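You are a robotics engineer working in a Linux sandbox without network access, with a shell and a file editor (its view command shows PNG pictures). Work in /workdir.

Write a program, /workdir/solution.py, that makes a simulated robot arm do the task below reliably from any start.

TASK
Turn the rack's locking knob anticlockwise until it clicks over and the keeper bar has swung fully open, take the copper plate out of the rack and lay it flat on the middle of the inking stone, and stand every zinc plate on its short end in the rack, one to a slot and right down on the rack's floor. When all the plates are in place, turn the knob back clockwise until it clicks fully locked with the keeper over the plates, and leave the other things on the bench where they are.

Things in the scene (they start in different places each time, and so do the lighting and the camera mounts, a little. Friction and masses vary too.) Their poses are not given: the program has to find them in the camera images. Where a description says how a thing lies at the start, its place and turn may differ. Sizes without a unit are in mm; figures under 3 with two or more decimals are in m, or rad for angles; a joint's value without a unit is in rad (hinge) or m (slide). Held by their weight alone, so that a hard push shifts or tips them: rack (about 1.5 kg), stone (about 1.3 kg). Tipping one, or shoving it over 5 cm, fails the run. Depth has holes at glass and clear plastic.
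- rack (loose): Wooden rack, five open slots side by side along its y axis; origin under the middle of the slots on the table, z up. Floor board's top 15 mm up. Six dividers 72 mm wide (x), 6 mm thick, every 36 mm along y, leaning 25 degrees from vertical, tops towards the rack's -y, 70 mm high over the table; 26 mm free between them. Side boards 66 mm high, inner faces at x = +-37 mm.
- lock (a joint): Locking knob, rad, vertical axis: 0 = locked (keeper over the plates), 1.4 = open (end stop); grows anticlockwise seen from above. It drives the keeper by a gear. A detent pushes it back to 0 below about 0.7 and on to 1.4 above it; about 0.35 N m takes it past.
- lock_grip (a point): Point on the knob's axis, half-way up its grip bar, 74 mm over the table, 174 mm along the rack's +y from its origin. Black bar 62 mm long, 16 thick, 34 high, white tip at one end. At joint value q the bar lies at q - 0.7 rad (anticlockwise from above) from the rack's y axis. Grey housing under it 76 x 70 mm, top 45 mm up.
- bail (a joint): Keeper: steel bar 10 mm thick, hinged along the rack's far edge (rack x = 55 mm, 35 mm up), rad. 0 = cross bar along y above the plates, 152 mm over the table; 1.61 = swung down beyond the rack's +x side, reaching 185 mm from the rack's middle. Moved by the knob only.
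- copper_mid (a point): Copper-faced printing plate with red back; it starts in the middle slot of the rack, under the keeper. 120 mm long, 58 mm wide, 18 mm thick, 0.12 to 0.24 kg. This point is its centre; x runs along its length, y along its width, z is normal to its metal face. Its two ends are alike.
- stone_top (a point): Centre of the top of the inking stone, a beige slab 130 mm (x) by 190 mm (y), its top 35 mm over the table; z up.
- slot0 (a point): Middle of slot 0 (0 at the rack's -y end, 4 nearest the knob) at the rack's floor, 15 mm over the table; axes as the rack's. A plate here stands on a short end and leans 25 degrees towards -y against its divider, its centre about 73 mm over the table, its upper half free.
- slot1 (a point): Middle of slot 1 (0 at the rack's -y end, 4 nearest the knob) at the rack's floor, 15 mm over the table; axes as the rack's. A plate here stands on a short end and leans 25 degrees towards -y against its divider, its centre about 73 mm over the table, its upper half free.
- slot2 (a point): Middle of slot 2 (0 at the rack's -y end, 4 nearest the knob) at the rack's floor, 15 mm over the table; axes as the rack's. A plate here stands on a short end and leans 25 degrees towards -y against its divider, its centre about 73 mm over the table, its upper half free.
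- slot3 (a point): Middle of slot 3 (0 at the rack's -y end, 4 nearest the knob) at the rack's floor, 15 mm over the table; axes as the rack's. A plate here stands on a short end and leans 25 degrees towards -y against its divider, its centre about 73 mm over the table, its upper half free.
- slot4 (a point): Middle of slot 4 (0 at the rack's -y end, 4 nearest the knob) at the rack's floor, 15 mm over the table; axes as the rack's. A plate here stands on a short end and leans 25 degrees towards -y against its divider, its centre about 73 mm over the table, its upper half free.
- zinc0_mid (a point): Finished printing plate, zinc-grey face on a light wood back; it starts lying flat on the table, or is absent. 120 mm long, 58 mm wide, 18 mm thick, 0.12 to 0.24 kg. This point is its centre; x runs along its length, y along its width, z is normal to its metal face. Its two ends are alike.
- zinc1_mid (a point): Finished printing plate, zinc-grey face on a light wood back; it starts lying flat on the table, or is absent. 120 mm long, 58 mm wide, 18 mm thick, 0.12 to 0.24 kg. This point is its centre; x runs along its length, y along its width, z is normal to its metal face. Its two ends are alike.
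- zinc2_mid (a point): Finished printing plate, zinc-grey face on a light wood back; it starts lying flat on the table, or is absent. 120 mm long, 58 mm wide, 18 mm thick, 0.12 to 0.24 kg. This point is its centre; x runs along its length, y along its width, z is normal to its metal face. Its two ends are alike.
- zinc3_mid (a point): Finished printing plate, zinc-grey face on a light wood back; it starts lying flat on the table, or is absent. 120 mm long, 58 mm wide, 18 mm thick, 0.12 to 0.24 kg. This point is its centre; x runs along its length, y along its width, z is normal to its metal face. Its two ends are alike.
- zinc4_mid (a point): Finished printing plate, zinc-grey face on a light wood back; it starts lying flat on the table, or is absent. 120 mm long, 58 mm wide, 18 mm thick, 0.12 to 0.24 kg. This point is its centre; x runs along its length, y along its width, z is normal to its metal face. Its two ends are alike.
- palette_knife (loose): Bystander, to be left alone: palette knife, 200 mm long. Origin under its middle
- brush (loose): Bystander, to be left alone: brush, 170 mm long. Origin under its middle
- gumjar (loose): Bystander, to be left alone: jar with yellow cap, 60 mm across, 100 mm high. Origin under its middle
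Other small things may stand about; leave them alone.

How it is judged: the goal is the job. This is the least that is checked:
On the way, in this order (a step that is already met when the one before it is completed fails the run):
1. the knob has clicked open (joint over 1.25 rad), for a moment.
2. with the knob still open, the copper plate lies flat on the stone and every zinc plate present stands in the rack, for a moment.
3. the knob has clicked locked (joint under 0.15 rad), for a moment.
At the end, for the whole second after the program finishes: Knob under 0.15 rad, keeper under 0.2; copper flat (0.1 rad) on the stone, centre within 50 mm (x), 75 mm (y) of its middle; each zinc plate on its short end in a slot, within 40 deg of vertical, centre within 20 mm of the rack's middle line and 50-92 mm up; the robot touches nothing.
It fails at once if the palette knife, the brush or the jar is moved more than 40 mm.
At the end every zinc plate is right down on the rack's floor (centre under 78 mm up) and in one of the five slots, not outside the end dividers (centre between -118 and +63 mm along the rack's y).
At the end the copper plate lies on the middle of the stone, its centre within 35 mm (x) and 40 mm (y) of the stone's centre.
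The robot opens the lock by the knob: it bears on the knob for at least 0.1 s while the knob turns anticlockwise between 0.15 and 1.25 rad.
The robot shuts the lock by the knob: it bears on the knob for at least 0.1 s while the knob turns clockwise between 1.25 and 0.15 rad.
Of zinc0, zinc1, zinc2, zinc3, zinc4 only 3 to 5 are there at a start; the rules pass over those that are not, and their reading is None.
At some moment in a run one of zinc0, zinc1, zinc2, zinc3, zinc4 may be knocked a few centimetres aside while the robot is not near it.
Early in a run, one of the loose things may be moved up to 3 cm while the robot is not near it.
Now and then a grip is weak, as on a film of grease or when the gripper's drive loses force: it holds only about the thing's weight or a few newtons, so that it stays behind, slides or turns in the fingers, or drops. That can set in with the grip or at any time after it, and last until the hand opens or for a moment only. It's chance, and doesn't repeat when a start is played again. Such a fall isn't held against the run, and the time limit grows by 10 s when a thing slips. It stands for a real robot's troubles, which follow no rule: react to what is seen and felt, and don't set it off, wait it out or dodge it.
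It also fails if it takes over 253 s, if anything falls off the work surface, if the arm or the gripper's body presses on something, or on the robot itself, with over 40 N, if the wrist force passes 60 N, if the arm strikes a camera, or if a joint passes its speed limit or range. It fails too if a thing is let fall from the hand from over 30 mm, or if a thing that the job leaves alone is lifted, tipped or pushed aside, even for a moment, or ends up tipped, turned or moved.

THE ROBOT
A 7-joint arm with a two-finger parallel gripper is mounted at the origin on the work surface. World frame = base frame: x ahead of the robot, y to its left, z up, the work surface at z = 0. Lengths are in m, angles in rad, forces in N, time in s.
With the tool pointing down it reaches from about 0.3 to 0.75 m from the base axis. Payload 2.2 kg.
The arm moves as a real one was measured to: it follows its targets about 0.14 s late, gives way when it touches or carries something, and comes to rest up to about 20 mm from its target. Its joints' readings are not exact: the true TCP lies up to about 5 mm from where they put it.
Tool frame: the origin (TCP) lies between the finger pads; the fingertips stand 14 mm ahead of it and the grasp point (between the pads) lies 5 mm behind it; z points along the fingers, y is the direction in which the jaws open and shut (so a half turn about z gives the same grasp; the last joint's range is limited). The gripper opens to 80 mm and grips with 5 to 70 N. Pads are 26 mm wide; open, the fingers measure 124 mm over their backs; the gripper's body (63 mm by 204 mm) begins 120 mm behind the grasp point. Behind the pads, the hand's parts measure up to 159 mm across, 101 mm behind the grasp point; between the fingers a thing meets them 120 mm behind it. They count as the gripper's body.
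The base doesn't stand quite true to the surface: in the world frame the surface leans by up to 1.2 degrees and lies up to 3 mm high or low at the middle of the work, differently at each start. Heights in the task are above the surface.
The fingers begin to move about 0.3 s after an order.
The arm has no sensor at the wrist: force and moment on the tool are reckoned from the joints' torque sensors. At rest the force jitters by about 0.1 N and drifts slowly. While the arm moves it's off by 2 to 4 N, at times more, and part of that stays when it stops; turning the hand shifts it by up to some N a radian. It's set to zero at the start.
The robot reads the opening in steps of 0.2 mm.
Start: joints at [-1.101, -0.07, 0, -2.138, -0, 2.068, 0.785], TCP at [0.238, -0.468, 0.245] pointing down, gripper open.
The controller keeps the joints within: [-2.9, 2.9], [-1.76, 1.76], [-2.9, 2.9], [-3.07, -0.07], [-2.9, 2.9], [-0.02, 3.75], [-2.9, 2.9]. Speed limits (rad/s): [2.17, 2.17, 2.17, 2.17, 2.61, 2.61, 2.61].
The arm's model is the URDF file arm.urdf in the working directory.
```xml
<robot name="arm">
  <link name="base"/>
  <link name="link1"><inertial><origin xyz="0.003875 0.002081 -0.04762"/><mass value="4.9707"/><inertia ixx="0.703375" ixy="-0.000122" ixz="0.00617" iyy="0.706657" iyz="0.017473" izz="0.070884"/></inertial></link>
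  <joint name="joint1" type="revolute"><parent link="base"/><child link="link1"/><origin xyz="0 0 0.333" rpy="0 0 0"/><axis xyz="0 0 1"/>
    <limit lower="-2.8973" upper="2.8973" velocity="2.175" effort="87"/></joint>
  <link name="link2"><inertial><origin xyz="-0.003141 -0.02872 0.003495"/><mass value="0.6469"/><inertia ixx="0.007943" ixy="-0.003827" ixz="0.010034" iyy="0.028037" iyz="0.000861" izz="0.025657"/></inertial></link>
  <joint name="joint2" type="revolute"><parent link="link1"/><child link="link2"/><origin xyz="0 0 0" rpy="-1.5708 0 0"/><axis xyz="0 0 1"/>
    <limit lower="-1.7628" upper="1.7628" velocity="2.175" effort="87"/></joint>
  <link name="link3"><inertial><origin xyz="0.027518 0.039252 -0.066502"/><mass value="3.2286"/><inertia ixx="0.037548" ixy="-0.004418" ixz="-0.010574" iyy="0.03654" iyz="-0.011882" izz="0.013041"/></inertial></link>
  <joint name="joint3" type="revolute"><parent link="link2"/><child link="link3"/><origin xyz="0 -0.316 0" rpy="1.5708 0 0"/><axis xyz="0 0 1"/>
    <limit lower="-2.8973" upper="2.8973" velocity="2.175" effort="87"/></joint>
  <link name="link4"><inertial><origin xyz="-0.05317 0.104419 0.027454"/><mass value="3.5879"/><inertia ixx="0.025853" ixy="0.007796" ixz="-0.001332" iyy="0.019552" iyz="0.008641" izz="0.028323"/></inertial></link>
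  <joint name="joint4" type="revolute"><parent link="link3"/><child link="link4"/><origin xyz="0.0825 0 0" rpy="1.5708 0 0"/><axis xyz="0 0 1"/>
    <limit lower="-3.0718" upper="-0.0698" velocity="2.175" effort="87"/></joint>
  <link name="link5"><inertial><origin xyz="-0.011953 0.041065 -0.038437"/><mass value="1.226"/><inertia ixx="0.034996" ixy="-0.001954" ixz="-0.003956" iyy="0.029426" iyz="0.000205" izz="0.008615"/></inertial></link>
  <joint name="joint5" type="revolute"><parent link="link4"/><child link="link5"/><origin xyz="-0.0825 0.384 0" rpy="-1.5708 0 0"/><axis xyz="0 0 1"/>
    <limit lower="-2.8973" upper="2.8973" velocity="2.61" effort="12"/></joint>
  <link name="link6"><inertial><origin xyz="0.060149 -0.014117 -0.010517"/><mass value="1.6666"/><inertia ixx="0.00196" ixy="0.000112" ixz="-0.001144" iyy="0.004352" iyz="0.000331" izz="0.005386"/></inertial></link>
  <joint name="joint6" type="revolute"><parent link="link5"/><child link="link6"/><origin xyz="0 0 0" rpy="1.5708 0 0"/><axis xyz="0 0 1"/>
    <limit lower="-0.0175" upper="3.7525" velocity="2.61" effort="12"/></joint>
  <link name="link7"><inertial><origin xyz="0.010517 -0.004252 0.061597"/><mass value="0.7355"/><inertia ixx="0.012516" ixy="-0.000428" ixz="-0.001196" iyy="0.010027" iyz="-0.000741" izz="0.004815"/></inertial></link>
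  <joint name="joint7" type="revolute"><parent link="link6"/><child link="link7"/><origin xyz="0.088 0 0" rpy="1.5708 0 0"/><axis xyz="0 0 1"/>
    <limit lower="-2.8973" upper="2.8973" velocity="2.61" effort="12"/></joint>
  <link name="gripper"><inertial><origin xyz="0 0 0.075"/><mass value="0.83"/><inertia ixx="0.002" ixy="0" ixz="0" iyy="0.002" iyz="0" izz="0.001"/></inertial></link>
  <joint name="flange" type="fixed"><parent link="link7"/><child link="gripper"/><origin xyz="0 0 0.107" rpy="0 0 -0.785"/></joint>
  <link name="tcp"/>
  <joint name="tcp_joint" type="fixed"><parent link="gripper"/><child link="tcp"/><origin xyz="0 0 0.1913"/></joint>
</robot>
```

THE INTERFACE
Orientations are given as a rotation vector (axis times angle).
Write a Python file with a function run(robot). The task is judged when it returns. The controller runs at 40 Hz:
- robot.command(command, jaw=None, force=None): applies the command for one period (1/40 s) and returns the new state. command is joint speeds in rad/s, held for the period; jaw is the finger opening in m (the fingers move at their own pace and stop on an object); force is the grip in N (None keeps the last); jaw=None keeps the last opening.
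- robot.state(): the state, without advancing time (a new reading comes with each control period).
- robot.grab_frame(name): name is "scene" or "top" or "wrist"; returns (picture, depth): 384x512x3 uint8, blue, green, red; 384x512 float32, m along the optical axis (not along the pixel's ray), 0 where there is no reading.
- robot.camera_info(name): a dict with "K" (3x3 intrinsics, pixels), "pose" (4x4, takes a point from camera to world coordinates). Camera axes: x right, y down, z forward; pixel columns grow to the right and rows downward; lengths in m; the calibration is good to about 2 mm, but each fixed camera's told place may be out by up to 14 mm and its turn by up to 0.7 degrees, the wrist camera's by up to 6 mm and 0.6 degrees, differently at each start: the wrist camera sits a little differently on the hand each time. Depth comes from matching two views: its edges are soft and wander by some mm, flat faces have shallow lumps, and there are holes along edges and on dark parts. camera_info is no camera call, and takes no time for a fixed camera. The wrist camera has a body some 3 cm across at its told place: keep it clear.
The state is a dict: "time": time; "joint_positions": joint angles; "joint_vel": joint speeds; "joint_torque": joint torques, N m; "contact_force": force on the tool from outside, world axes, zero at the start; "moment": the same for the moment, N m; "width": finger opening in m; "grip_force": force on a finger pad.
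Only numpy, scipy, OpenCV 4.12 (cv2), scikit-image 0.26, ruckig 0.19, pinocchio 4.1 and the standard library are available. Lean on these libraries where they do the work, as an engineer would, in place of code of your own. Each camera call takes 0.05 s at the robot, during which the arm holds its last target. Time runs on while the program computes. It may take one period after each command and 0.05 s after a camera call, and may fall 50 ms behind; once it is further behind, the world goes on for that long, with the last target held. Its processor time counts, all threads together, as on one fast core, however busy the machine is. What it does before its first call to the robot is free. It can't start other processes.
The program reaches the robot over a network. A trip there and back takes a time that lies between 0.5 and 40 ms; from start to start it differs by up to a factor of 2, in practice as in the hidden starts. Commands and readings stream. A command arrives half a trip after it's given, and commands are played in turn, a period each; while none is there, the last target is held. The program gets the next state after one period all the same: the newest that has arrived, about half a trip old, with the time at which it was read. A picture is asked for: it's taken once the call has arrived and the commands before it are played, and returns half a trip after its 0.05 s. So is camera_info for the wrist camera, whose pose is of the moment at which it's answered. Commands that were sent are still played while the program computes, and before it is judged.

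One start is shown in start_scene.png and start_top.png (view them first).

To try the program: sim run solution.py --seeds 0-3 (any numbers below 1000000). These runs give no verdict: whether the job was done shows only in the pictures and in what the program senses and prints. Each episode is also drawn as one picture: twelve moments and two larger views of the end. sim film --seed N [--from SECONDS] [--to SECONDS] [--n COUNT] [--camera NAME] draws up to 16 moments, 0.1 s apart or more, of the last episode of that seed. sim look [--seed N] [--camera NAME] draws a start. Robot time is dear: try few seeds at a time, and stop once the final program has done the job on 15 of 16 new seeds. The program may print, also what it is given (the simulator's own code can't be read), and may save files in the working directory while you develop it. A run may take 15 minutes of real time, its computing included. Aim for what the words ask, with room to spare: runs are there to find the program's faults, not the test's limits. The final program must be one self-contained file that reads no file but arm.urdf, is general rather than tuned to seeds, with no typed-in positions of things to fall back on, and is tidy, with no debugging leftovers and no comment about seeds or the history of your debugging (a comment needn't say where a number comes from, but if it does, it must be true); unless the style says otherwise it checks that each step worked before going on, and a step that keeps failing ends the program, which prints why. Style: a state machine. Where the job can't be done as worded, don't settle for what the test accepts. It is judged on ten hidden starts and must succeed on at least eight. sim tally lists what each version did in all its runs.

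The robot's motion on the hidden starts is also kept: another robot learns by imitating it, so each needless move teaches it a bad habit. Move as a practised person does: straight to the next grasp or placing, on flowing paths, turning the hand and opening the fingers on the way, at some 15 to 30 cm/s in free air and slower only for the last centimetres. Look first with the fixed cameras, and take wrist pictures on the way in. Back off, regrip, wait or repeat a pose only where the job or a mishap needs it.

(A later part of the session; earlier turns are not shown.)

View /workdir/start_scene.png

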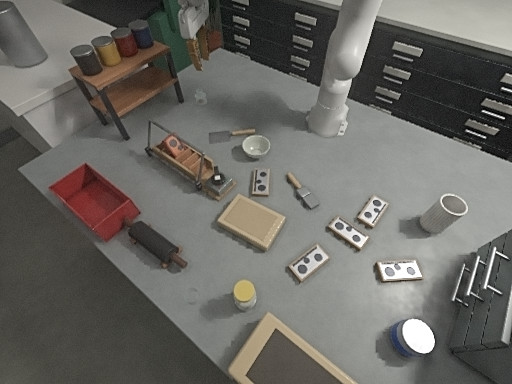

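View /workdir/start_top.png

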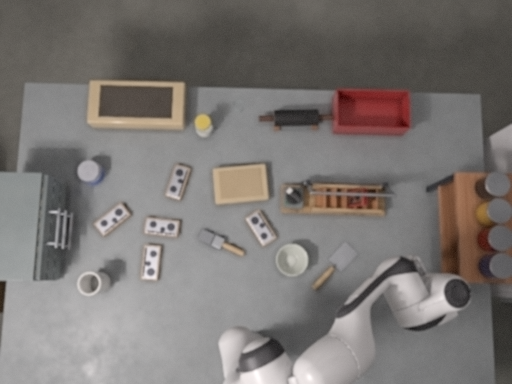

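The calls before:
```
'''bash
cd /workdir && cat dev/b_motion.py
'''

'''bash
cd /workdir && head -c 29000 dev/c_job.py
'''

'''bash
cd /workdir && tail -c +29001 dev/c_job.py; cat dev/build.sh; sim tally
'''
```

```text

# -------------------------------------------------------------------------------------- motion

POINTING_DOWN = np.diag([1.0, -1.0, -1.0])


def hand_pose(vector):
    """Tool pose from (x, y, z, heading, tilt, roll); a positive tilt points the fingers ahead."""
    pose = np.eye(4)
    pose[:3, :3] = pin.rpy.rpyToMatrix(vector[5], -vector[4], vector[3]) @ POINTING_DOWN
    pose[:3, 3] = vector[:3]
    return pose


def hand_vector(pose):
    """The inverse of hand_pose, with the heading wound as the last joint's range needs it."""
    roll, pitch, yaw = pin.rpy.matrixToRpy(pose[:3, :3] @ POINTING_DOWN)
    middle = np.arctan2(pose[1, 3], pose[0, 3]) + np.pi / 4
    return np.r_[pose[:3, 3], middle + wrapped(yaw - middle), -pitch, roll]


@dataclass
class Leg:
    pose: np.ndarray
    speed: float
    blend: float = 0.5       # time over which the corner at its start is rounded
    turn_rate: float = 1.15
    least_time: float = 0.15


class Path:
    """Straight legs in hand-vector space, each change of velocity spread smoothly over a time."""

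    def __init__(self, start):
        self.base, self.drift = start, np.zeros(6)
        self.corners = []   # (time, change of velocity, blend time)
        self.end = 0.0

    def at(self, time):
        vector = self.base + self.drift * time
        for when, change, blend in self.corners:
            u = np.clip((time - when) / blend + 0.5, 0, 1)
            ramp = blend * (u * u / 2 + (np.cos(2 * np.pi * u) - 1) / (4 * np.pi ** 2))
            vector = vector + change * (ramp + max(0.0, time - when - blend / 2))
        return vector

    def follow(self, now, legs, append=False, stop=0.35):
        """Blend into new legs, at once or after the present ones; returns their end times."""
        time = now + (legs[0].blend if legs else stop) / 2
        if append and now < self.end:
            time = max(now + 0.15, self.end)
        corners, self.corners = self.corners, []
        for when, change, blend in corners:
            if when + blend / 2 <= now:
                self.base, self.drift = self.base - change * when, self.drift + change
            elif when - blend / 2 < now or (append and when < time):
                self.corners.append((when, change, blend))
        velocity = self.drift + sum(change for _, change, _ in self.corners)
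        vector = self.base + velocity * time - sum(change * when for when, change, _ in self.corners)
        ends = []
        for leg in legs:
            move = hand_vector(leg.pose) - vector
            duration = max(np.linalg.norm(move[:3]) / leg.speed,
                           np.abs(move[3:]).sum() / leg.turn_rate, leg.least_time)
            self.corners.append((time, move / duration - velocity, min(leg.blend, 2 * (time - now))))
            time, vector, velocity = time + duration, vector + move, move / duration
            ends.append(time)
        self.corners.append((time, -velocity, stop))
        self.end = time
        return ends

    @property
    def rest(self):
        return max((when + blend / 2 for when, _, blend in self.corners), default=0.0)


class Kinematics:
    LOW = np.array([-2.75, -1.6, -2.75, -2.9, -2.75, 0.15, -2.8])
    HIGH = np.array([2.75, 1.6, 2.75, -0.45, 2.75, 3.6, 2.8])
    CENTRING = np.array([0, 0, 1.0, 0, 1.0, 0, 0])

    def __init__(self):
        self.model = pin.buildModelFromUrdf('arm.urdf')
        self.data = self.model.createData()
        self.tcp, self.flange = self.model.getFrameId('tcp'), self.model.getFrameId('gripper')
        self.fixtures = None   # tree of points on the tall things about the bench

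    def pose(self, q):
        pin.framesForwardKinematics(self.model, self.data, q)
        return self.data.oMf[self.tcp].homogeneous.copy()

    def jacobian(self, q, link):
        return pin.computeFrameJacobian(self.model, self.data, q, link, pin.LOCAL_WORLD_ALIGNED)

    def skeleton(self, q):
        """Points along the arm's links from the shoulder to the flange."""
        self.pose(q)
        joints = np.array([link.translation for link in (*self.data.oMi[2:], self.data.oMf[self.flange])])
        return np.linspace(joints[:-1], joints[1:], 6).reshape(-1, 3)

    def solve(self, pose, q, rounds, give):
        """Damped inverse kinematics; the spare freedom keeps elbow and wrist from twisting.

        `give` lets the hand's turn lag near a singular pose rather than make the joints race.
        """
        damping = np.diag([1e-4] * 3 + [give] * 3)
        for _ in range(rounds):
            now = self.pose(q)
            error = np.r_[pose[:3, 3] - now[:3, 3], pin.log3(pose[:3, :3] @ now[:3, :3].T)]
            size = np.linalg.norm(error)
            if size < 1e-6:
                break
            jacobian = self.jacobian(q, self.tcp)
            spare = np.linalg.svd(jacobian)[2][-1]
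            step = jacobian.T @ np.linalg.solve(jacobian @ jacobian.T + damping, error * min(1.0, 0.3 / size))
            step -= spare * (spare @ (self.CENTRING * q)) * min(0.3, 2 * size)
            q = np.clip(q + step, self.LOW, self.HIGH)
        return q

    def strain(self, pose):
        """0 for an easy tool pose, inf for an impossible one; it grows as a joint nears its limit,
        the elbow or the wrist stretches out, or a link nears the fixtures."""
        vector = hand_vector(pose)
        bearing = np.arctan2(vector[1], vector[0])
        upright = np.array([bearing, 0.2, 0, -2.1, 0, 2.3, np.pi / 4 + bearing - vector[3]])
        q = self.solve(pose, upright, 16, 1e-3)
        room = min((q - self.LOW).min(), (self.HIGH - q).min())
        gap = self.fixtures.query(self.skeleton(q), distance_upper_bound=0.15)[0].min()
        if room < 0.03 or gap < 0.1 or np.abs(self.pose(q) - pose).max() > 0.005:
            return np.inf
        return np.maximum([0.3 - room, q[3] + 1.35, q[5] - 2.85, 0.15 - gap], 0) @ (8, 4, 6, 60)


class Arm:
    """Makes the soft, sticky arm follow a Path, by leading its target with the torque needed."""

    # The arm's springs, dampers and friction, matched to its measured response.
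    JOINT_SPRING = np.diag([40.0, 30, 50, 25, 35, 25, 10])
    JOINT_DAMPER = np.diag([4.0, 6, 5, 5, 3, 2, 1])
    FLANGE_SPRING = np.diag([400.0] * 3 + [15] * 3)
    FLANGE_DAMPER = np.diag([37.0] * 3 + [2] * 3)
    FRICTION = np.array([0.9, 1.4, 0.65, 0.9, 1.1, 0.5, 0.4])
    SAG = np.array([0.0, -1.0, 0.0, 0.48, 0.0, -0.05, 0.09])
    DELAY = 0.034
    SPEED_LIMIT = np.array([2.17] * 4 + [2.61] * 3)
    PICTURE_AGE = 0.06   # a picture is this much older than the state that arrives with it

    def __init__(self, robot, kinematics):
        self.robot, self.kinematics = robot, kinematics
        self.state = robot.state()
        self.history = deque([self.state], maxlen=12)
        self.target = self.state['joint_positions'].copy()
        self.wanted, self.velocity, self.acceleration = self.target.copy(), np.zeros(7), np.zeros(7)
        self.path = Path(hand_vector(self.pose))
        self.clock, self.pace = 0.0, 1.0   # the path's time, which slows where a joint would race
        self.ahead = 0.0                   # how far `wanted` is ahead of the clock
        self.trim, self.rub, self.firmness = np.zeros(7), np.zeros(7), 1.0
        self.jaw = self.grip = None
        self.load = 0.0         # weight carried
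        self.yielding = False   # in contact: don't fight the position error

    @property
    def pose(self):
        return self.kinematics.pose(self.state['joint_positions'])

    @property
    def width(self):
        return self.state['width']

    def force(self, periods=3):
        return np.mean([state['contact_force'] for state in list(self.history)[-periods:]], 0)

    def step(self, lead=0.0):
        """One control period; `lead` runs the target ahead for a hold that is about to come."""
        kin = self.kinematics
        span = DT + lead - self.ahead
        error = self.wanted - (self.ahead + self.DELAY) * self.velocity - self.state['joint_positions']
        if not self.yielding and np.linalg.norm(kin.jacobian(self.wanted, kin.tcp)[:3] @ error) > 0.05:
            raise Failed('something blocks the arm')
        haste = (np.abs(self.velocity) / self.SPEED_LIMIT).max() / self.pace
        self.pace += 0.3 * (0.55 / max(0.55, haste) - self.pace)
        self.clock += self.pace * DT
        q = kin.solve(hand_pose(self.path.at(self.clock + self.pace * lead)), self.wanted, 2, 0.12)
        velocity = (q - self.wanted) / span
        self.acceleration += 0.6 * (np.clip((velocity - self.velocity) / span, -4, 4) - self.acceleration)
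        self.wanted, self.velocity, self.ahead = q, velocity, lead

        jacobian = kin.jacobian(q, kin.flange)
        spring = self.JOINT_SPRING + jacobian.T @ self.FLANGE_SPRING @ jacobian
        damper = self.JOINT_DAMPER + jacobian.T @ self.FLANGE_DAMPER @ jacobian
        firmness = self.firmness = np.clip(self.firmness + (-0.15 if self.yielding else 0.15), 0, 1)
        self.trim = np.clip(self.trim + firmness * 2.0 * DT * spring @ error, -self.FRICTION, self.FRICTION)
        self.rub += 0.5 * (np.tanh((velocity + 0.04 * self.acceleration + firmness * 5 * error) / 0.03) - self.rub)
        torque = (damper @ velocity + 0.9 * self.FRICTION * self.rub + self.trim
                  + self.SAG * min(1.0, self.clock / 0.5)
                  + pin.rnea(kin.model, kin.data, q, velocity, self.acceleration)
                  - pin.computeGeneralizedGravity(kin.model, kin.data, q)
                  + kin.jacobian(q, kin.tcp)[2] * self.load)
        target = q + firmness * 0.6 * error + np.linalg.solve(spring, torque)
        command = np.clip((target - self.target) / DT, -0.85 * self.SPEED_LIMIT, 0.85 * self.SPEED_LIMIT)
        self.target += command * DT
        self.state = self.robot.command(command, jaw=self.jaw, force=self.grip)
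        self.history.append(self.state)

    def go(self, legs, append=False):
        """Take up new legs, each slow enough for the joints; returns their end times."""
        start = hand_pose(self.path.at(self.path.rest if append else self.clock + legs[0].blend / 2))
        q = self.kinematics.solve(start, self.wanted, 4, 0.01)
        for leg in legs:
            before, q = q, self.kinematics.solve(leg.pose, q, 12, 0.01)
            leg.least_time = max(leg.least_time, (np.abs(q - before) / self.SPEED_LIMIT).max() / 0.45)
        return self.path.follow(self.clock, legs, append)

    def halt(self):
        """Start to brake; returns the pose at which the hand will stand."""
        self.path.follow(self.clock, [], stop=0.3)
        return hand_pose(self.path.at(self.path.rest))

    def run(self, until=None, unless=lambda: False):
        """Follow the path up to a time, by default to its end; False if cut short by `unless`."""
        while self.clock < (self.path.rest if until is None else until):
            self.step()
            if unless():
                return False
        return True

    def picture(self, camera):
        """A picture taken without stopping, and the tool's pose when it was taken."""
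        self.step(lead=self.PICTURE_AGE / 2)
        before = self.state
        picture, depth = self.robot.grab_frame(camera)
        self.state = self.robot.state()
        elapsed = self.state['time'] - before['time']
        hold = np.clip(elapsed, 0.05, 0.09)
        self.ahead -= hold
        self.clock += self.pace * hold
        q = before['joint_positions'] + before['joint_vel'] * (elapsed - self.PICTURE_AGE)
        return picture, depth, self.kinematics.pose(q)
```

```text

# ------------------------------------------------------------------------------------ planning

FREE, NEAR, SLIDE, SLOW, TOUCH = 0.27, 0.13, 0.09, 0.065, 0.03   # speeds, from free air to contact
GRIP_PLATE, GRIP_KNOB, GRIP_PIVOT = 55.0, 45.0, 20.0
PLATE_WEIGHT = 1.8
SQUEEZE = 0.013   # the most that the soft fingers give on a plate
WIDE = 0.074      # finger opening around a plate
HOVER = 0.09      # distance from a grasp at which the wrist picture is taken
DANGLE = 0.095    # how far below the tool a plate hangs that has swung down in the fingers
HAND_OUTLINE = np.vstack([grid([-0.013, 0.013], [-0.04, 0.04], [FINGERTIP]), grid([0], [-0.07, 0.07], [-0.05]),
                          grid([-0.032, 0.032], np.linspace(-0.1, 0.1, 5), [-0.12]), [[0.085, 0.025, -0.155]],
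                          grid([-0.06, 0.06], [-0.06, 0.06], [-0.28])])


def hand_clearance(points, pose, opening):
    """Distance from the nearest point to the hand, whose large parts are taken oversize."""
    local = to_local(pose, points)
    local = local[(np.abs(local - (0, 0, -0.16)) < (0.13, 0.15, 0.21)).all(1)]
    local[:, 1] = np.abs(local[:, 1])
    thickness = np.clip(0.003 + 0.42 * (FINGERTIP - local[:, 2]), 0.003, 0.042)
    fingers = np.maximum.reduce([np.abs(local[:, 0]) - PAD_HALF_WIDTH, local[:, 2] - FINGERTIP,
                                 opening / 2 - local[:, 1], local[:, 1] - opening / 2 - thickness])
    body = box_distance(local, np.array([[0, 0, -0.17], [0, 0, -0.28], [0.06, 0, -0.18]]),
                        np.array([[0.042, 0.112, 0.055], [0.07, 0.07, 0.08], [0.035, 0.05, 0.035]]))
    return np.minimum(fingers, body).min(initial=0.03)


def beyond_fingers(tool, points):
    return to_local(tool, points)[:, 2] > FINGERTIP + 0.015


def grasp_on(plate, tilt=np.radians(30), inset=0.018):
    """Hand pose across a plate's width, fingertips `inset` from its centre and short of its back."""
    tips = (-inset, 0, 0.003 - PLATE[2] / 2 + PAD_HALF_WIDTH * np.sin(tilt))
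    return shifted(plate @ hand_pose((*tips, 0, tilt, 0)), z=-FINGERTIP)


def grasp_tilt(held):
    """The `tilt` of grasp_on, from a plate's pose in the tool frame."""
    return np.arctan2(held[2, 0], held[0, 0])


def slot_pose(rack, slot, lean=LEAN, height=RACK_FLOOR + 0.0038):
    """A plate with the middle of its lower end at a height in a slot's middle plane."""
    foot = (0, SLOT_Y[slot] - (height - RACK_FLOOR) * np.tan(LEAN), height)
    upright = plane_frame(foot, (0, np.cos(lean), np.sin(lean)), (0, 0, -1))
    return shifted(rack @ upright, x=-PLATE[0] / 2)


def slot_of(rack, plate):
    """The slot that a plate's lower end is in, or None, and whether the plate is right down."""
    local = inverse(rack) @ plate
    down = local[:3, 0] * -np.sign(local[2, 0])
    x, y, z = local[:3, 3] + down * PLATE[0] / 2
    offsets = np.abs(SLOT_Y - y - (z - RACK_FLOOR) * np.tan(LEAN))
    if abs(x) > 0.02 or z > 0.06 or offsets.min() > 0.014 or down[2] > -np.cos(0.68):
        return None, False
    return int(offsets.argmin()), bool(local[2, 3] < 0.077)


@dataclass
class Grasp:
    plate: np.ndarray
    pose: np.ndarray
    opening: float
    cost: float


# Tilt in degrees, inset, opening, and what the choice costs against the plain grasp.
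GRASP_CHOICES = ((30, 0.018, WIDE, 0), (30, 0.034, WIDE, 0.4), (22, 0.018, WIDE, 0.5), (40, 0.018, WIDE, 0.6),
                 (30, 0.018, 0.067, 1.0), (30, 0.034, 0.067, 1.3), (22, 0.044, 0.067, 1.8),
                 (42, 0.044, 0.067, 1.9), (15, 0.018, WIDE, 1.1), (55, 0.018, WIDE, 2.5))


def plan_grasp(kinematics, plates, obstacles, blur, near):
    """The best way to take one of the plate poses by its -x end, or None.

    Clearance counts most, then room in the joints, then a short move from the pose `near`.
    Points within `blur` of a plate are taken to be its own.
    """
    options, start = [], hand_vector(near)
    for plate in plates:
        for tilt, inset, opening, price in GRASP_CHOICES:
            pose = grasp_on(plate, np.radians(tilt), inset)
            move = hand_vector(pose) - start
            if pose[2, 2] < -np.cos(0.9) and abs(pose[2, 1]) < 0.65:
                options.append(Grasp(plate, pose, opening, price + np.linalg.norm(move[:3]) + 0.5 * np.abs(move[3:]).sum()))
    best = None
    for grasp in sorted(options, key=lambda option: option.cost):
        if best and grasp.cost >= best.cost:
            break
        others = obstacles[~inside(grasp.plate, PLATE, obstacles, blur)]
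        poses = grasp.pose, shifted(grasp.pose, z=-HOVER)
        clearance = min(hand_clearance(others, pose, grasp.opening) for pose in poses)
        grasp.cost += 400 * max(0, 0.009 - clearance) + max(map(kinematics.strain, poses))
        if clearance > -0.004 and grasp.cost < (best.cost if best else np.inf):
            best = grasp
    return best


class Relief:
    """Heights of the obstacles over the bench, each widened by 3 cm."""

    CELL = 0.01
    SHAPE = np.ceil(np.ptp(BENCH, axis=0) / CELL).astype(int)

    def __init__(self, obstacles):
        heights = np.zeros(self.SHAPE, np.float32)
        np.maximum.at(heights, self.cells(obstacles), obstacles[:, 2])
        self.heights = cv2.dilate(heights, cv2.getStructuringElement(cv2.MORPH_ELLIPSE, (7, 7)))

    def cells(self, points):
        index = np.clip(((points[..., :2] - BENCH[0]) / self.CELL).astype(int), 0, self.SHAPE - 1)
        return index[..., 0], index[..., 1]

    def lack(self, points):
        """How much some points must rise to be clear of the obstacles."""
        return max(0.0, (self.heights[self.cells(points)] + 0.025 - points[:, 2]).max())

    def arc(self, start, goal, held):
        """Legs from start to goal on an arc just high enough for the hand and what it holds."""
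        a, b = hand_vector(start), hand_vector(goal)
        length = np.linalg.norm((b - a)[:2])
        if length < 0.06:
            return [Leg(goal, NEAR)]
        shares = np.linspace(0, 1, 31)
        lack = []
        for share in shares:
            pose = hand_pose(a + share * (b - a))
            probes = [to_world(pose, HAND_OUTLINE)]
            if held is not None:
                probes += [to_world(pose @ held, PLATE_OUTLINE), [pose[:3, 3] - (0, 0, DANGLE - 0.015)]]
            lack.append(self.lack(np.vstack(probes)))
        edge = min(0.33, 0.12 / length)
        rise = np.minimum(1, np.minimum(shares, 1 - shares) / edge)
        lack = lack - np.where(shares < 0.5, lack[0], lack[-1]) * (1 - rise)
        height = np.clip((lack / np.maximum(rise, 0.4)).max(), min(0.03, 0.06 * length), 0.15)
        poses = [raised(hand_pose(a + share * (b - a)), height) for share in (edge, 1 - edge)] + [goal]
        return [Leg(pose, FREE, 0.6) for pose in poses]


# --------------------------------------------------------------------------------- the machine

class Job:
    """The state machine. Each state is a method that returns the next state, or None at the end.

    Without mishaps: survey, turn_knob, then choose, fetch, lift and lay (copper) or stand (zinc)
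    for each plate, then turn_knob and finish. The other states recover from slips and drops.
    """

    TRIES = 7

    def __init__(self, robot):
        kinematics, self.rack_model = Kinematics(), RackModel()
        self.robot, self.arm = robot, Arm(robot, kinematics)
        self.mount = self.wrist_intrinsics = self.scene_intrinsics = self.scene_pose = None
        self.table = self.rack = self.stone = None
        self.first_scene = self.scene = None
        self.seen = None           # points on everything that stands on the bench
        self.zinc_count = 0
        self.lying = []            # plates that the scene camera last saw flat on the bench
        self.hidden = []           # plates that it saw earlier, but no longer
        self.racked = {}           # slot -> pose of the zinc plate in it
        self.copper, self.copper_laid = None, False
        self.stray = None          # a zinc plate that a mishap has left somewhere
        self.unlocked = False
        self.grasp, self.gripped_at = None, 0.0
        self.held = None           # the gripped plate's pose in the tool frame
        self.missing = None        # where a plate that must be looked for is thought to be
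        self.exit = self.arm.pose  # where the move that is under way ends
        self.mishaps = 0

    def run(self):
        state = self.survey
        while state:
            state = state()

    def mishap(self, what):
        self.mishaps += 1
        print(f"{self.arm.state['time']:.1f} s: {what}")
        if self.mishaps >= self.TRIES:
            raise Failed(f'{self.TRIES} mishaps in one step, the last: {what}')

    # Looking

    def look_wrist(self):
        picture, depth, tool = self.arm.picture('wrist')
        return View(picture, depth, self.wrist_intrinsics, tool @ self.mount).level(self.table), tool

    def look_scene(self):
        picture, depth, tool = self.arm.picture('scene')
        self.note_bench(View(picture, depth, self.scene_intrinsics, self.scene_pose, 2).level(self.table), tool)

    def note_bench(self, view, tool):
        """Note the stone, the flat plates and the obstacles that a scene picture shows."""
        self.scene, kinematics = view, self.arm.kinematics
        if not self.copper_laid:
            self.stone = next((match.pose for match in slabs_on_bench(view, STONE, 0.4)), self.stone)
        lying = [shifted(match.pose, z=-PLATE[2] / 2) for match in slabs_on_bench(view, PLATE, 0.48)]
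        self.hidden = [old for old in self.lying + self.hidden if all(distance(old, new) > 0.05 for new in lying)]
        self.lying = lying
        points = view.points[(view.heights > 0.008) & on_bench(view.points)]
        links = kinematics.skeleton(self.arm.state['joint_positions'])
        points = points[(cKDTree(links).query(points)[0] > 0.14)
                        & ~inside(shifted(tool, z=-0.05), (0.04, 0.16, 0.12), points, 0.03)
                        & ~inside(shifted(tool, 0.02, 0, -0.17), (0.14, 0.22, 0.14), points, 0.03)]
        if kinematics.fixtures is None:
            tall = (points[:, 2] > 0.045) & ~inside(self.rack, (0.2, 0.52, 0.4), points, 0)
            kinematics.fixtures = cKDTree(points[tall][::2])
        self.seen = np.vstack([points, kinematics.fixtures.data])

    def align_scene(self, by_scene, by_wrist):
        """Shift the scene camera's pose towards agreement with the wrist camera."""
        if distance(by_scene, by_wrist) < 0.025:
            self.scene_pose[:2, 3] += 0.6 * (by_wrist - by_scene)[:2, 3]

    @property
    def obstacles(self):
        return np.vstack([self.seen, to_world(self.rack, self.rack_model.outline(self.unlocked))]
                         + [to_world(plate, PLATE_OUTLINE) for plate in self.racked.values()])

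    def update_rack(self, view, reach):
        rack = self.rack_model.fit(view, self.rack, reach)
        if rack is not None:
            self.rack = rack
        return rack is not None

    def stone_in(self, view):
        local = inverse(view.table) @ self.stone
        top = view.table @ frame((*local[:2, 3], STONE[2]), angles=heading(local))
        match = match_rectangle(view, top, STONE, 0.045, 0.2, 0.006)
        if match.cover < 0.25 or match.gaps > 0.1:
            return self.stone
        face = view.points[inside(match.pose, STONE * (0.9, 0.9, 0.4), view.points, 0)]
        return shifted(match.pose, z=np.median(to_local(match.pose, face)[:, 2]))

    def update_held(self, view, tool):
        """Measure how the plate sits between the fingers; False if it can't be made out there."""
        def candidates():
            yield fit_plate(view, tool @ self.held, 0.015, 0.1)
            yield from plates_among(view, inside(tool, (0.2, 0.046, 0.2), view.points, 0))

        for match in filter(None, candidates()):
            seen = inverse(tool) @ match.pose
            if abs(seen[1, 1]) > 0.97 and abs(seen[1, 3]) < 0.01 and np.linalg.norm(seen[:3, 3]) < 0.075:
                seen = end_for_end(seen) if seen[1, 1] > 0 else seen
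                normal = seen[:3, 2] * (1, 0, 1)
                self.held = plane_frame(seen[:3, 3] * (1, 0, 1), normal / np.linalg.norm(normal), seen[:3, 0])
                return True
        return False

    def sits_well(self, most_tilt):
        """Whether the plate is still held by its upper half, and the hand not too far turned to it."""
        tips = to_local(self.held, np.array([0, 0, FINGERTIP]))
        return np.radians(10) < grasp_tilt(self.held) < np.radians(most_tilt) and -0.062 < tips[0] < 0

    def unexplained(self, view, tool, near):
        """The points of a view around a place that belong to nothing known."""
        chosen = np.linalg.norm((view.points - near)[:, :2], axis=1) < 0.22
        chosen &= (view.heights > 0.008) & (view.heights < 0.16) & beyond_fingers(tool, view.points)
        points = view.points[chosen]
        known = self.rack_model.surface_distance(to_local(self.rack, points)) < 0.006
        known |= inside(shifted(self.stone, z=-STONE[2] / 2 - 0.007), STONE, points, 0.012)
        for plate in [*self.racked.values()] + ([self.copper] if self.copper_laid else []):
            known |= inside(plate, PLATE, points, 0.005)
        known |= self.arm.kinematics.fixtures.query(points)[0] < 0.015
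        chosen[chosen] = ~known
        return chosen

    # Feeling and small moves

    def dropped(self):
        return self.arm.width < self.gripped_at - 0.008

    def slipping(self):
        return self.dropped() or max(state['grip_force'] for state in list(self.arm.history)[-3:]) < GRIP_PLATE / 2

    def press_watch(self, direction, limit):
        """A test for a push against `direction` that has built up from now on."""
        idle = self.arm.force(8)
        return lambda: (idle - self.arm.force()) @ direction > limit

    def travel(self, goal, *onward):
        """Set off for a goal over everything known, and on; returns the time of reaching the goal."""
        legs = Relief(self.obstacles).arc(self.exit, goal, self.held)
        self.exit = goal
        return self.arm.go(legs + [Leg(pose, speed, 0.7) for pose, speed in onward], append=True)[len(legs) - 1]

    def draw_back(self, pose, speed=NEAR):
        self.arm.yielding, self.exit = False, pose
        return self.arm.go([Leg(pose, speed, 0.35)])[0]

    def close_fingers(self, force):
        """Shut the fingers as the move under way ends, and wait until they stand."""
        arm = self.arm
        arm.jaw, arm.grip, before = 0.0, force, arm.width
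        arm.run()
        arm.yielding = True
        arm.run(arm.clock + 1.5, lambda: arm.width < before - 0.002
                and abs(arm.width - arm.history[-4]['width']) < 0.0005)
        self.gripped_at = arm.width

    def let_go(self, opening, away):
        """Open the fingers, look over the bench meanwhile, and start to draw back."""
        arm = self.arm
        arm.jaw, arm.yielding, ordered = opening, True, arm.clock
        arm.run(ordered + 0.15)
        self.look_scene()
        arm.load, self.held = 0.0, None
        arm.run(arm.clock + 1.5, lambda: arm.clock > ordered + 0.35 and arm.width > opening - 0.008)
        return self.draw_back(shifted(arm.pose, z=-away))

    # States of the job

    def survey(self):
        """Calibrate the wrist camera, and find the rack, the stone and the plates."""
        robot, tool = self.robot, self.arm.pose
        wrist, scene = robot.camera_info('wrist'), robot.camera_info('scene')
        self.wrist_intrinsics, self.scene_intrinsics = wrist['K'], scene['K']
        self.mount = wrist_mount(*robot.grab_frame('wrist'), wrist['K'], inverse(tool) @ wrist['pose'],
                                 self.arm.width)
        for _ in range(3):
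            shot = (*robot.grab_frame('scene'), scene['K'])
            told = View(*shot, scene['pose']).level(np.eye(4), (0.04, 0.015, 0.006, 0.004))
            error = to_world(told.table, np.r_[BENCH.mean(0), 0])[2]
            self.scene_pose, self.table = raised(scene['pose'], -error), raised(told.table, -error)
            view = self.first_scene = View(*shot, self.scene_pose.copy(), 2).level(self.table)
            self.rack = self.rack_model.search(view)
            if self.rack is not None:
                self.note_bench(view, tool)
                self.zinc_count = len(self.lying)
            if self.stone is not None and 3 <= self.zinc_count <= len(SLOT_Y):
                return self.turn_knob
        raise Failed('the scene camera does not show the rack, the stone and 3 to 5 zinc plates')

    def knob_grasp(self, angle):
        return self.rack @ hand_pose((0, KNOB_Y, 0.064 + FINGERTIP, np.pi / 2 + angle - KNOB_OPEN / 2, 0, 0))

    def turn_knob(self):
        """Turn the knob from the end it stands at to the other one."""
        arm, opening, above = self.arm, 0.040, 0.1
        start, goal = (KNOB_OPEN, 0.0) if self.unlocked else (0.0, KNOB_OPEN)
        expected = self.knob_grasp(start)
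        arrival = self.travel(raised(expected, above), (raised(expected, 0.05), NEAR))
        arm.run(arrival - 1.0)
        arm.jaw = opening
        arm.run(arrival + 0.05)
        view, _ = self.look_wrist()
        angle = knob_angle(view, self.rack) if self.update_rack(view, 0.042) else None
        if angle is None:
            self.mishap('the wrist camera does not show the rack and its knob')
            self.draw_back(raised(expected, above + 0.04))
            return self.turn_knob
        if not self.unlocked:
            self.align_scene(expected, self.knob_grasp(start))
        grasp = self.knob_grasp(start if abs(angle - start) < 0.2 else angle)
        arm.run(arm.go([Leg(raised(grasp, 0.042), NEAR, 0.3), Leg(grasp, SLIDE, 0.3)])[0])
        if not arm.run(arm.path.rest - 0.3, self.press_watch((0, 0, -1), 9)):
            self.mishap('the fingers met something on the way to the knob')
            self.draw_back(raised(grasp, above))
            return self.turn_knob
        self.close_fingers(GRIP_KNOB)
        if abs(arm.width - KNOB_BAR[1]) < 0.008:
            arm.go([Leg(self.knob_grasp(goal), SLOW, 0.4, turn_rate=1.1)])
            arm.run(arm.path.rest - 0.15)
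        arm.run(self.let_go(opening - 0.004, above) - 0.3)
        view, _ = self.look_wrist()
        self.update_rack(view, 0.012)
        angle = knob_angle(view, self.rack)
        if angle is None or abs(angle - goal) > 0.14:
            self.mishap('the knob has not clicked over')
            return self.turn_knob
        self.unlocked, self.mishaps = not self.unlocked, 0
        if not self.unlocked:
            return self.finish
        self.copper = slot_pose(self.rack, len(SLOT_Y) // 2, LEAN + 0.12)
        return self.choose

    def choose(self):
        """Pick the next plate and the grasp on it, or go on to lock up."""
        if not self.copper_laid:
            plates = [self.copper]
        elif self.stray is not None:
            plates = [self.stray]
        elif self.lying:
            plates = self.lying
        elif len(self.racked) < self.zinc_count:
            plates = self.hidden
        else:
            return self.review
        if not plates:
            raise Failed('a zinc plate is missing')
        grasp = plan_grasp(self.arm.kinematics, plates + [end_for_end(plate) for plate in plates],
                           self.obstacles, 0.011, self.knob_grasp(KNOB_OPEN / 2))
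        if grasp is None and abs(plates[0][2, 1]) > 0.6:
            self.missing = plates[0]
            return self.tip_over
        if grasp is None:
            raise Failed('there is no room to grasp the next plate')
        self.grasp = grasp
        self.lying, self.hidden = ([plate for plate in group if distance(plate, grasp.plate) > 0.035]
                                   for group in (self.lying, self.hidden))
        return self.fetch

    def fetch(self):
        """Go to the plate, put the grasp right with the wrist camera, and take hold."""
        arm, planned = self.arm, self.grasp
        arrival = self.travel(shifted(planned.pose, z=-HOVER), (shifted(planned.pose, z=-0.028), NEAR))
        arm.run(arrival - 0.9)
        arm.jaw = planned.opening
        arm.run(arrival + 0.17)
        view, tool = self.look_wrist()
        match = fit_plate(view, planned.plate, 0.03, 0.3)
        if match is None:
            self.mishap('the plate is not where it was seen')
            self.missing = planned.plate
            self.draw_back(self.exit)
            return self.search
        if self.copper_laid and self.stray is None:
            self.align_scene(planned.plate, match.pose)
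        points = thinned(view.points[(view.heights > 0.006) & beyond_fingers(tool, view.points)], 2500)
        grasp = replace(planned, plate=match.pose, pose=match.pose @ inverse(planned.plate) @ planned.pose)
        if hand_clearance(points[~inside(match.pose, PLATE, points, 0.005)], grasp.pose, grasp.opening) < 0.004:
            grasp = plan_grasp(arm.kinematics, [match.pose], points, 0.005, tool)
        if grasp is None:
            self.mishap('there is no room for the fingers at this end of the plate')
            self.seen = np.vstack([self.seen, points])
            self.draw_back(self.exit)
            return self.note_found(match.pose)
        self.grasp, arm.jaw = grasp, grasp.opening
        aside = np.linalg.norm(to_local(planned.pose, grasp.pose[:3, 3])[:2])
        if aside > 0.022:
            self.mishap('the grasp lies well off from where it was planned')
            self.draw_back(shifted(grasp.pose, z=-HOVER))
            return self.fetch
        lined_up = shifted(grasp.pose, z=-0.021 - aside / 2)
        arm.run(arm.go([Leg(lined_up, NEAR, 0.3), Leg(grasp.pose, SLIDE, 0.3)])[0])
        if not arm.run(arm.path.rest - 0.25, self.press_watch(grasp.pose[:3, 2], 9)):
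            self.mishap('the fingers met something on the way to the plate')
            self.draw_back(shifted(grasp.pose, z=-HOVER))
            return self.fetch
        self.close_fingers(GRIP_PLATE)
        if not -SQUEEZE < arm.width - PLATE[1] < 0.004:
            self.mishap('the fingers did not close on the plate')
            self.missing = grasp.plate
            self.let_go(WIDE, HOVER)
            return self.search
        self.held = inverse(grasp.pose) @ grasp.plate
        return self.lift

    def lift(self):
        """Take the plate up, or out along its slot, and see that it comes along as it was gripped."""
        arm, grasp = self.arm, self.grasp
        clear = raised(grasp.pose, 0.085)
        if grasp.plate[2, 0] < -0.7:
            clear[:3, 3] = grasp.pose[:3, 3] - 0.1 * grasp.plate[:3, 0] + (0, 0, 0.011)
        arm.load, gripped, snagged = PLATE_WEIGHT, self.held, self.press_watch((0, 0, 1), 11)
        if (arm.run(self.draw_back(clear, 0.14) - 0.35, lambda: self.slipping() or snagged())
                and self.update_held(*self.look_wrist())
                and abs(grasp_tilt(self.held) - grasp_tilt(gripped)) < 0.23 and distance(self.held, gripped) < 0.018):
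            return self.stand if self.copper_laid else self.lay
        self.mishap('the plate slips or snags as it is lifted')
        return self.put_back

    def lay(self):
        """Carry the copper plate to the middle of the stone and lay it flat."""
        arm = self.arm

        def flat(turn, height=0.0):
            return shifted(self.stone, z=PLATE[2] / 2 + height) @ frame(angles=turn) @ inverse(self.held)

        def awkwardness(turn):
            return (abs(hand_vector(flat(turn))[3] - hand_vector(self.exit)[3])
                    + 200 * max(0, 0.015 - hand_clearance(self.obstacles, flat(turn, 0.025), WIDE))
                    + arm.kinematics.strain(flat(turn)))

        turn = min(np.pi / 2 * np.arange(4), key=awkwardness)
        if not arm.run(self.travel(flat(turn, 0.085), (flat(turn, 0.04), NEAR)) + 0.05, self.slipping):
            return self.slipped
        view, tool = self.look_wrist()
        self.stone = self.stone_in(view)
        if not (self.update_held(view, tool) and self.sits_well(47)):
            return self.slipped
        ends = arm.go([Leg(flat(turn, 0.025), NEAR, 0.3), Leg(flat(turn, 0.005), SLIDE, 0.3),
                       Leg(flat(turn, -0.002), TOUCH, 0.25)])
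        if not arm.run(ends[0], self.dropped):
            return self.slipped
        if not arm.run(arm.path.rest - 0.1, self.press_watch((0, 0, -1), 9)):
            arm.halt()
        self.missing, stone = flat(turn) @ self.held, self.stone
        arm.run(self.let_go(WIDE, 0.08) - 0.3)
        self.stone = stone
        match = fit_plate(self.look_wrist()[0], self.missing)
        if match and self.on_stone(match.pose):
            return self.note_found(match.pose)
        self.mishap('the copper plate does not lie on the middle of the stone')
        return self.search

    def on_stone(self, plate):
        local = inverse(self.stone) @ plate
        return (np.abs(local[:3, 3] - (0, 0, PLATE[2] / 2)) < (0.018, 0.022, 0.012)).all() and local[2, 2] > 0.997

    def next_slot(self):
        """The rack is filled towards the knob, so that the hand never reaches over a plate."""
        free = [slot for slot in range(len(SLOT_Y)) if slot not in self.racked]
        easy = [slot for slot in free if slot + 1 not in self.racked]
        left = max(1, self.zinc_count - len(self.racked))
        return (easy if len(easy) >= left else free)[-left]

    def stand(self):
        """Carry a zinc plate to a free slot and slide it down to the rack's floor."""
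        arm = self.arm
        slot = self.next_slot()

        def present_lean(tool):
            return np.arcsin(np.clip(to_local(self.rack, (tool @ self.held)[:3, 0] + self.rack[:3, 3])[1], -1, 1))

        def mouth(back, lean=LEAN):
            """Hand pose with the plate's lower end `back` from just inside the slot."""
            return shifted(slot_pose(self.rack, slot, lean, 0.06), x=-back) @ inverse(self.held)

        arrival = self.travel(mouth(0.062), (mouth(0.035), SLOW))
        if arrival - arm.clock > 1.0:
            if not arm.run(arrival - 0.7, self.slipping):
                return self.slipped
            view, tool = self.look_wrist()
            self.update_rack(view, 0.036)
            if not (self.update_held(view, tool) and self.sits_well(75)):
                return self.slipped
            arrival = arm.go([Leg(mouth(0.062), FREE), Leg(mouth(0.035), SLOW, 0.6)])[0]
        if not arm.run(arrival + 0.05, self.dropped):
            return self.slipped
        view, tool = self.look_wrist()
        self.update_rack(view, 0.012)
        if not (self.update_held(view, tool) and self.sits_well(85)):
            return self.slipped
        # A plate that has swung down in the fingers enters as it hangs and is leant over inside.
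        lean = LEAN if present_lean(tool) > LEAN - 0.15 else max(0.0, present_lean(tool))
        seated = slot_pose(self.rack, slot)
        bottom = shifted(seated, x=0.003, z=-0.001) @ inverse(self.held)
        ends = arm.go([Leg(mouth(0.028, lean), SLOW, 0.3), Leg(mouth(0, lean), SLOW, 0.2),
                       Leg(shifted(seated, x=-0.004) @ inverse(self.held), SLIDE, 0.2), Leg(bottom, TOUCH, 0.2)])
        arm.run(ends[0], self.dropped)
        pressed = self.press_watch(seated[:3, 0], 7)
        if not arm.run(arm.path.rest - 0.05, lambda: pressed() or self.dropped()):
            arm.halt()
        if not self.dropped():
            view, tool = self.look_wrist()
            self.update_rack(view, 0)
            self.update_held(view, tool)
            if to_local(seated, (tool @ self.held)[:3, 3])[0] < -0.015:
                self.mishap('the plate caught on the way into its slot')
                self.draw_back(mouth(0.062))
                return self.stand
        self.missing = slot_pose(self.rack, slot, LEAN + 0.07)
        arm.run(self.let_go(WIDE, 0.075) - 0.3)
        match = fit_plate(self.look_wrist()[0], self.missing)
        if match and slot_of(self.rack, match.pose) == (slot, True):
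            return self.note_found(match.pose)
        self.mishap('the plate does not stand right down in its slot')
        return self.search

    def note_found(self, plate):
        """Book the plate in hand as done if it is in its place, else as to be fetched again."""
        slot, down = slot_of(self.rack, plate)
        if not self.copper_laid:
            self.copper, self.copper_laid = plate, self.on_stone(plate)
            done = self.copper_laid
        else:
            done = down and slot not in self.racked
            self.stray = None if done else plate
            if done:
                self.racked[slot] = plate
        if done:
            self.mishaps = 0
        return self.choose

    def review(self):
        """Before locking, see in the last scene picture that the copper has not been knocked aside."""
        stone = self.stone_in(self.scene)
        face = shifted(stone, z=PLATE[2])
```

```text
@ frame(angles=heading(inverse(stone) @ self.copper))
        match = match_rectangle(self.scene, face, PLATE, 0.07, 0.6, 0.006)
        if match.quality > 0.48 and (np.abs(to_local(stone, match.pose[:3, 3])[:2]) > (0.027, 0.032)).any():
            self.mishap('the copper plate has been knocked off the middle of the stone')
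            self.copper, self.copper_laid = shifted(match.pose, z=-PLATE[2] / 2), False
            return self.choose
        return self.turn_knob

    def finish(self):
        self.arm.run()

    # States after a mishap

    def put_back(self):
        """Lower a plate that slips while being lifted back onto its place, to grip it afresh."""
        arm, grasp = self.arm, self.grasp
        if not self.dropped():
            arm.go([Leg(grasp.pose, NEAR, 0.25)])
            pressed = self.press_watch((0, 0, -1), 10)
            arm.run(unless=lambda: pressed() or self.dropped())
        self.missing = grasp.plate
        self.let_go(WIDE, max(0.02, HOVER + to_local(grasp.pose, arm.halt()[:3, 3])[2]))
        return self.search

    def slipped(self):
        self.mishap('the plate has dropped' if self.dropped() else 'the plate slips in the fingers')
        return self.give_up_grip if self.dropped() else self.set_down

    def give_up_grip(self):
        arm = self.arm
        stop = arm.halt()
        self.missing = stop @ self.held
        arm.jaw, arm.load, self.held = WIDE, 0.0, None
        self.draw_back(raised(stop, max(0.0, 0.13 - stop[2, 3])))
        return self.search

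    def free_place(self):
        """A pose for the held plate, flat on the stone or the bench, close by and clear all round."""
        tool, obstacles = self.arm.pose, self.obstacles
        relief = Relief(obstacles)
        facing = hand_vector(tool)[3]
        if not self.copper_laid and np.linalg.norm((tool - self.stone)[:2, 3]) < 0.15:
            return self.stone @ frame((0, 0, PLATE[2] / 2), angles=facing - heading(self.stone))
        steps = np.arange(-0.54, 0.55, 0.03)
        options = grid(steps, steps, np.pi / 4 * np.arange(-2, 3)) + (*tool[:2, 3], facing)
        options = options[on_bench(options) & (np.abs(np.hypot(*options[:, :2].T) - 0.5) < 0.18)]
        c, s = np.cos(options[:, 2:]), np.sin(options[:, 2:])
        along, across = grid(np.linspace(-0.06, 0.08, 5), [-0.03, 0, 0.03]).T
        footprints = options[:, None, :2] + np.stack([c * along - s * across, s * along + c * across], -1)
        options = options[relief.heights[relief.cells(footprints)].max(1) == 0]
        effort = np.hypot(*(options[:, :2] - tool[:2, 3]).T) + 0.1 * np.abs(options[:, 2] - facing)
        around = grid(np.arange(-0.15, 0.11, 0.008), np.arange(-0.08, 0.081, 0.008), [0])
        for x, y, turn in options[np.argsort(effort)]:
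            plate = self.table @ frame((x, y, PLATE[2] / 2), angles=turn)
            glass = np.mean(self.first_scene.behind(to_world(plate, around)) == -1) > 0.03   # holes in the depth
            if (not glass and hand_clearance(obstacles, grasp_on(plate), WIDE) > 0.01
                    and self.arm.kinematics.strain(grasp_on(plate)) < 2):
                return plate
        raise Failed('there is no free place to set the plate down')

    def set_down(self):
        """Lay a slipping plate down: its hanging end first, then over about that end until flat."""
        arm, plate = self.arm, self.free_place()
        flat = grasp_on(plate)
        poses = [flat.copy() for _ in range(3)]
        for pose, (ahead, up) in zip(poses, ((0.8, 1.05), (0.25, 0.6), (0, 0.03))):
            pose[:3, 3] += DANGLE * (ahead * plate[:3, 0] + up * plate[:3, 2])
        self.exit = arm.halt()
        if not arm.run(self.travel(raised(poses[0], 0.04), *((pose, SLIDE) for pose in poses)) + 0.6, self.dropped):
            return self.give_up_grip
        arm.grip, arm.yielding = GRIP_PIVOT, True
        pressed = self.press_watch((0, 0, -1), 20)
        if not arm.run(unless=lambda: pressed() or self.dropped()):
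            arm.halt()
        self.missing = plate
        self.let_go(WIDE, HOVER)
        return self.search

    def search(self):
        """Find the plate that is missing: from where the hand is, then from above and round it."""
        arm, near = self.arm, self.missing[:3, 3]
        others = [plate for plate in self.lying + self.hidden if distance(plate, self.missing) > 0.035]
        by_rack = inside(self.rack, (0.2, 0.4, 1), near[None], 0)[0]
        facing = heading(self.rack) + np.pi / 2 if by_rack else hand_vector(arm.pose)[3]
        viewpoints = [shifted(hand_pose((*near[:2], 0.03, facing + swing, tilt, 0)), x=-0.03, z=-0.2)
                      for swing, tilt in ((0, -0.3 * by_rack), (0.9, -0.35), (-0.9, -0.35), (0, 0.45))]

        def is_new(plate):
            return np.linalg.norm(plate[:3, 3] - near) < 0.35 and not any(
                inside(other, (0.08, 0.08, 0.022), plate[None, :3, 3], 0)[0] for other in others)

        for viewpoint in [None] + [pose for pose in viewpoints if arm.kinematics.strain(pose) < 2]:
            if viewpoint is not None:
                self.travel(viewpoint)
            arm.run()
            arm.run(arm.clock + 1.5, lambda: arm.width > PLATE[1])
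            view, tool = self.look_wrist()
            self.look_scene()
            if by_rack:
                self.update_rack(view, 0)
            unknown = self.unexplained(view, tool, near)
            seen = [(view, match.pose) for match in plates_among(view, unknown)
                    if match.quality > (0.5 if slot_of(self.rack, match.pose)[0] is None else 0.3)]
            for source, plate in seen + [(self.scene, plate) for plate in self.lying]:
                if is_new(plate) and (self.copper_laid or source.redness(plate) > 1.15):
                    self.seen = np.vstack([self.seen, thinned(view.points[unknown], 1500)])
                    return self.note_found(plate)
            plate = plate_on_edge(view, unknown)
            if plate is not None:
                return self.note_found(plate)
        raise Failed('the plate that slipped cannot be found')

    def tip_over(self):
        """Take a plate that stands on a long edge by its thickness, and let it down flat in a free place."""
        arm, opening = self.arm, 0.042
        self.mishap('the plate has come to stand on an edge')
        plate = self.missing if self.missing[2, 1] > 0 else self.missing @ frame(axes='x', angles=np.pi)
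        others = self.obstacles
        others = others[~inside(plate, PLATE, others, 0.011)]

        def awkwardness(pose, width):
            return (400 * max(0, 0.009 - hand_clearance(others, pose, width)) + arm.kinematics.strain(pose)
                    + 0.2 * abs(hand_vector(pose)[3] - hand_vector(arm.pose)[3]))

        pinches = [plate @ frame((along, 0.02, 0), 'XZ', (np.pi / 2, turn))
                   for along in (0, -0.025, 0.025) for turn in (0, np.pi)]
        pinch = min(pinches, key=lambda pose: awkwardness(pose, opening))
        if hand_clearance(others, pinch, opening) < -0.004:
            raise Failed('there is no room to grasp the plate that stands on its edge')
        arm.jaw = opening
        arm.run(self.travel(shifted(pinch, z=-0.07), (pinch, SLIDE)) + 0.3)
        if not arm.run(arm.path.rest - 0.25, self.press_watch(pinch[:3, 2], 9)):
            self.draw_back(shifted(pinch, z=-HOVER))
            arm.jaw = WIDE
            return self.search
        self.close_fingers(GRIP_PLATE)
        if arm.width > PLATE[2] / 2:
            self.missing = self.free_place()
            self.held, arm.load = inverse(pinch) @ plate, PLATE_WEIGHT
            ends = (np.eye(4), end_for_end(np.eye(4)))
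            leaning = min((self.missing @ end @ frame((0, 0, 0.019), 'x', np.radians(roll)) @ inverse(self.held)
                           for end in ends for roll in (55, 125)), key=lambda pose: awkwardness(pose, WIDE))
            arm.run(self.draw_back(raised(pinch, 0.08)) - 0.3)
            if not arm.run(self.travel(raised(leaning, 0.06), (leaning, SLOW)) + 0.3, self.dropped):
                return self.give_up_grip
            if not arm.run(unless=self.press_watch((0, 0, -1), 7)):
                arm.halt()
        arm.run(self.let_go(opening, HOVER) - 0.2)
        arm.jaw = WIDE
        return self.search


def run(robot):
    try:
        Job(robot).run()
    except Failed as why:
        print(f'Stopped: {why}')
cd /workdir; cat dev/a_head.py dev/b_motion.py dev/c_job.py > solution.py; (cat solution.py dev/rec.py; echo FAULTS=0) > dev/run.py;  (cat solution.py dev/rec.py; echo FAULTS=0.75) > dev/fault.py
cat solution.py dev/rec.py dev/edge_tail.py > dev/edge.py
versions 1-1: 6 runs
version 2, dev/id.py: 1 runs, on seeds 0; peak wrist force 1 N, highest fall 0 mm, largest shift of a thing to be left alone 0 mm
version 3, dev/cap.py: 20 runs, on seeds 6-25; peak wrist force 0 N, highest fall 0 mm, largest shift of a thing to be left alone 0 mm
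version 4, dev/run.py: 1 runs, on seeds 0; peak wrist force 2 N, highest fall 0 mm, largest shift of a thing to be left alone 0 mm
version 5, dev/run.py: 1 runs, on seeds 0; peak wrist force 8 N, highest fall 0 mm, largest shift of a thing to be left alone 0 mm
version 6, dev/run.py: 4 runs, on seeds 1-4; peak wrist force 9 N, highest fall 0 mm, largest shift of a thing to be left alone 0 mm
version 7, dev/run.py: 4 runs, on seeds 1-4; peak wrist force 9 N, highest fall 0 mm, largest shift of a thing to be left alone 0 mm
version 8, dev/fault.py: 4 runs, on seeds 5-8; peak wrist force 12 N, highest fall 74 mm, largest shift of a thing to be left alone 5 mm
version 9, dev/fault.py: 4 runs, on seeds 9-12; peak wrist force 17 N, highest fall 96 mm, largest shift of a thing to be left alone 7 mm
version 10, dev/edge.py: 2 runs, on seeds 1-2; peak wrist force 8 N, highest fall 3 mm, largest shift of a thing to be left alone 0 mm
version 11, dev/edge.py: 1 runs, on seeds 1; peak wrist force 5 N, highest fall 0 mm, largest shift of a thing to be left alone 0 mm
version 12, dev/edge.py: 1 runs, on seeds 1; peak wrist force 15 N, highest fall 6 mm, largest shift of a thing to be left alone 20 mm
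version 13, dev/edge.py: 1 runs, on seeds 1; peak wrist force 11 N, highest fall 8 mm, largest shift of a thing to be left alone 12 mm
The program as it stands hasn't run.
```

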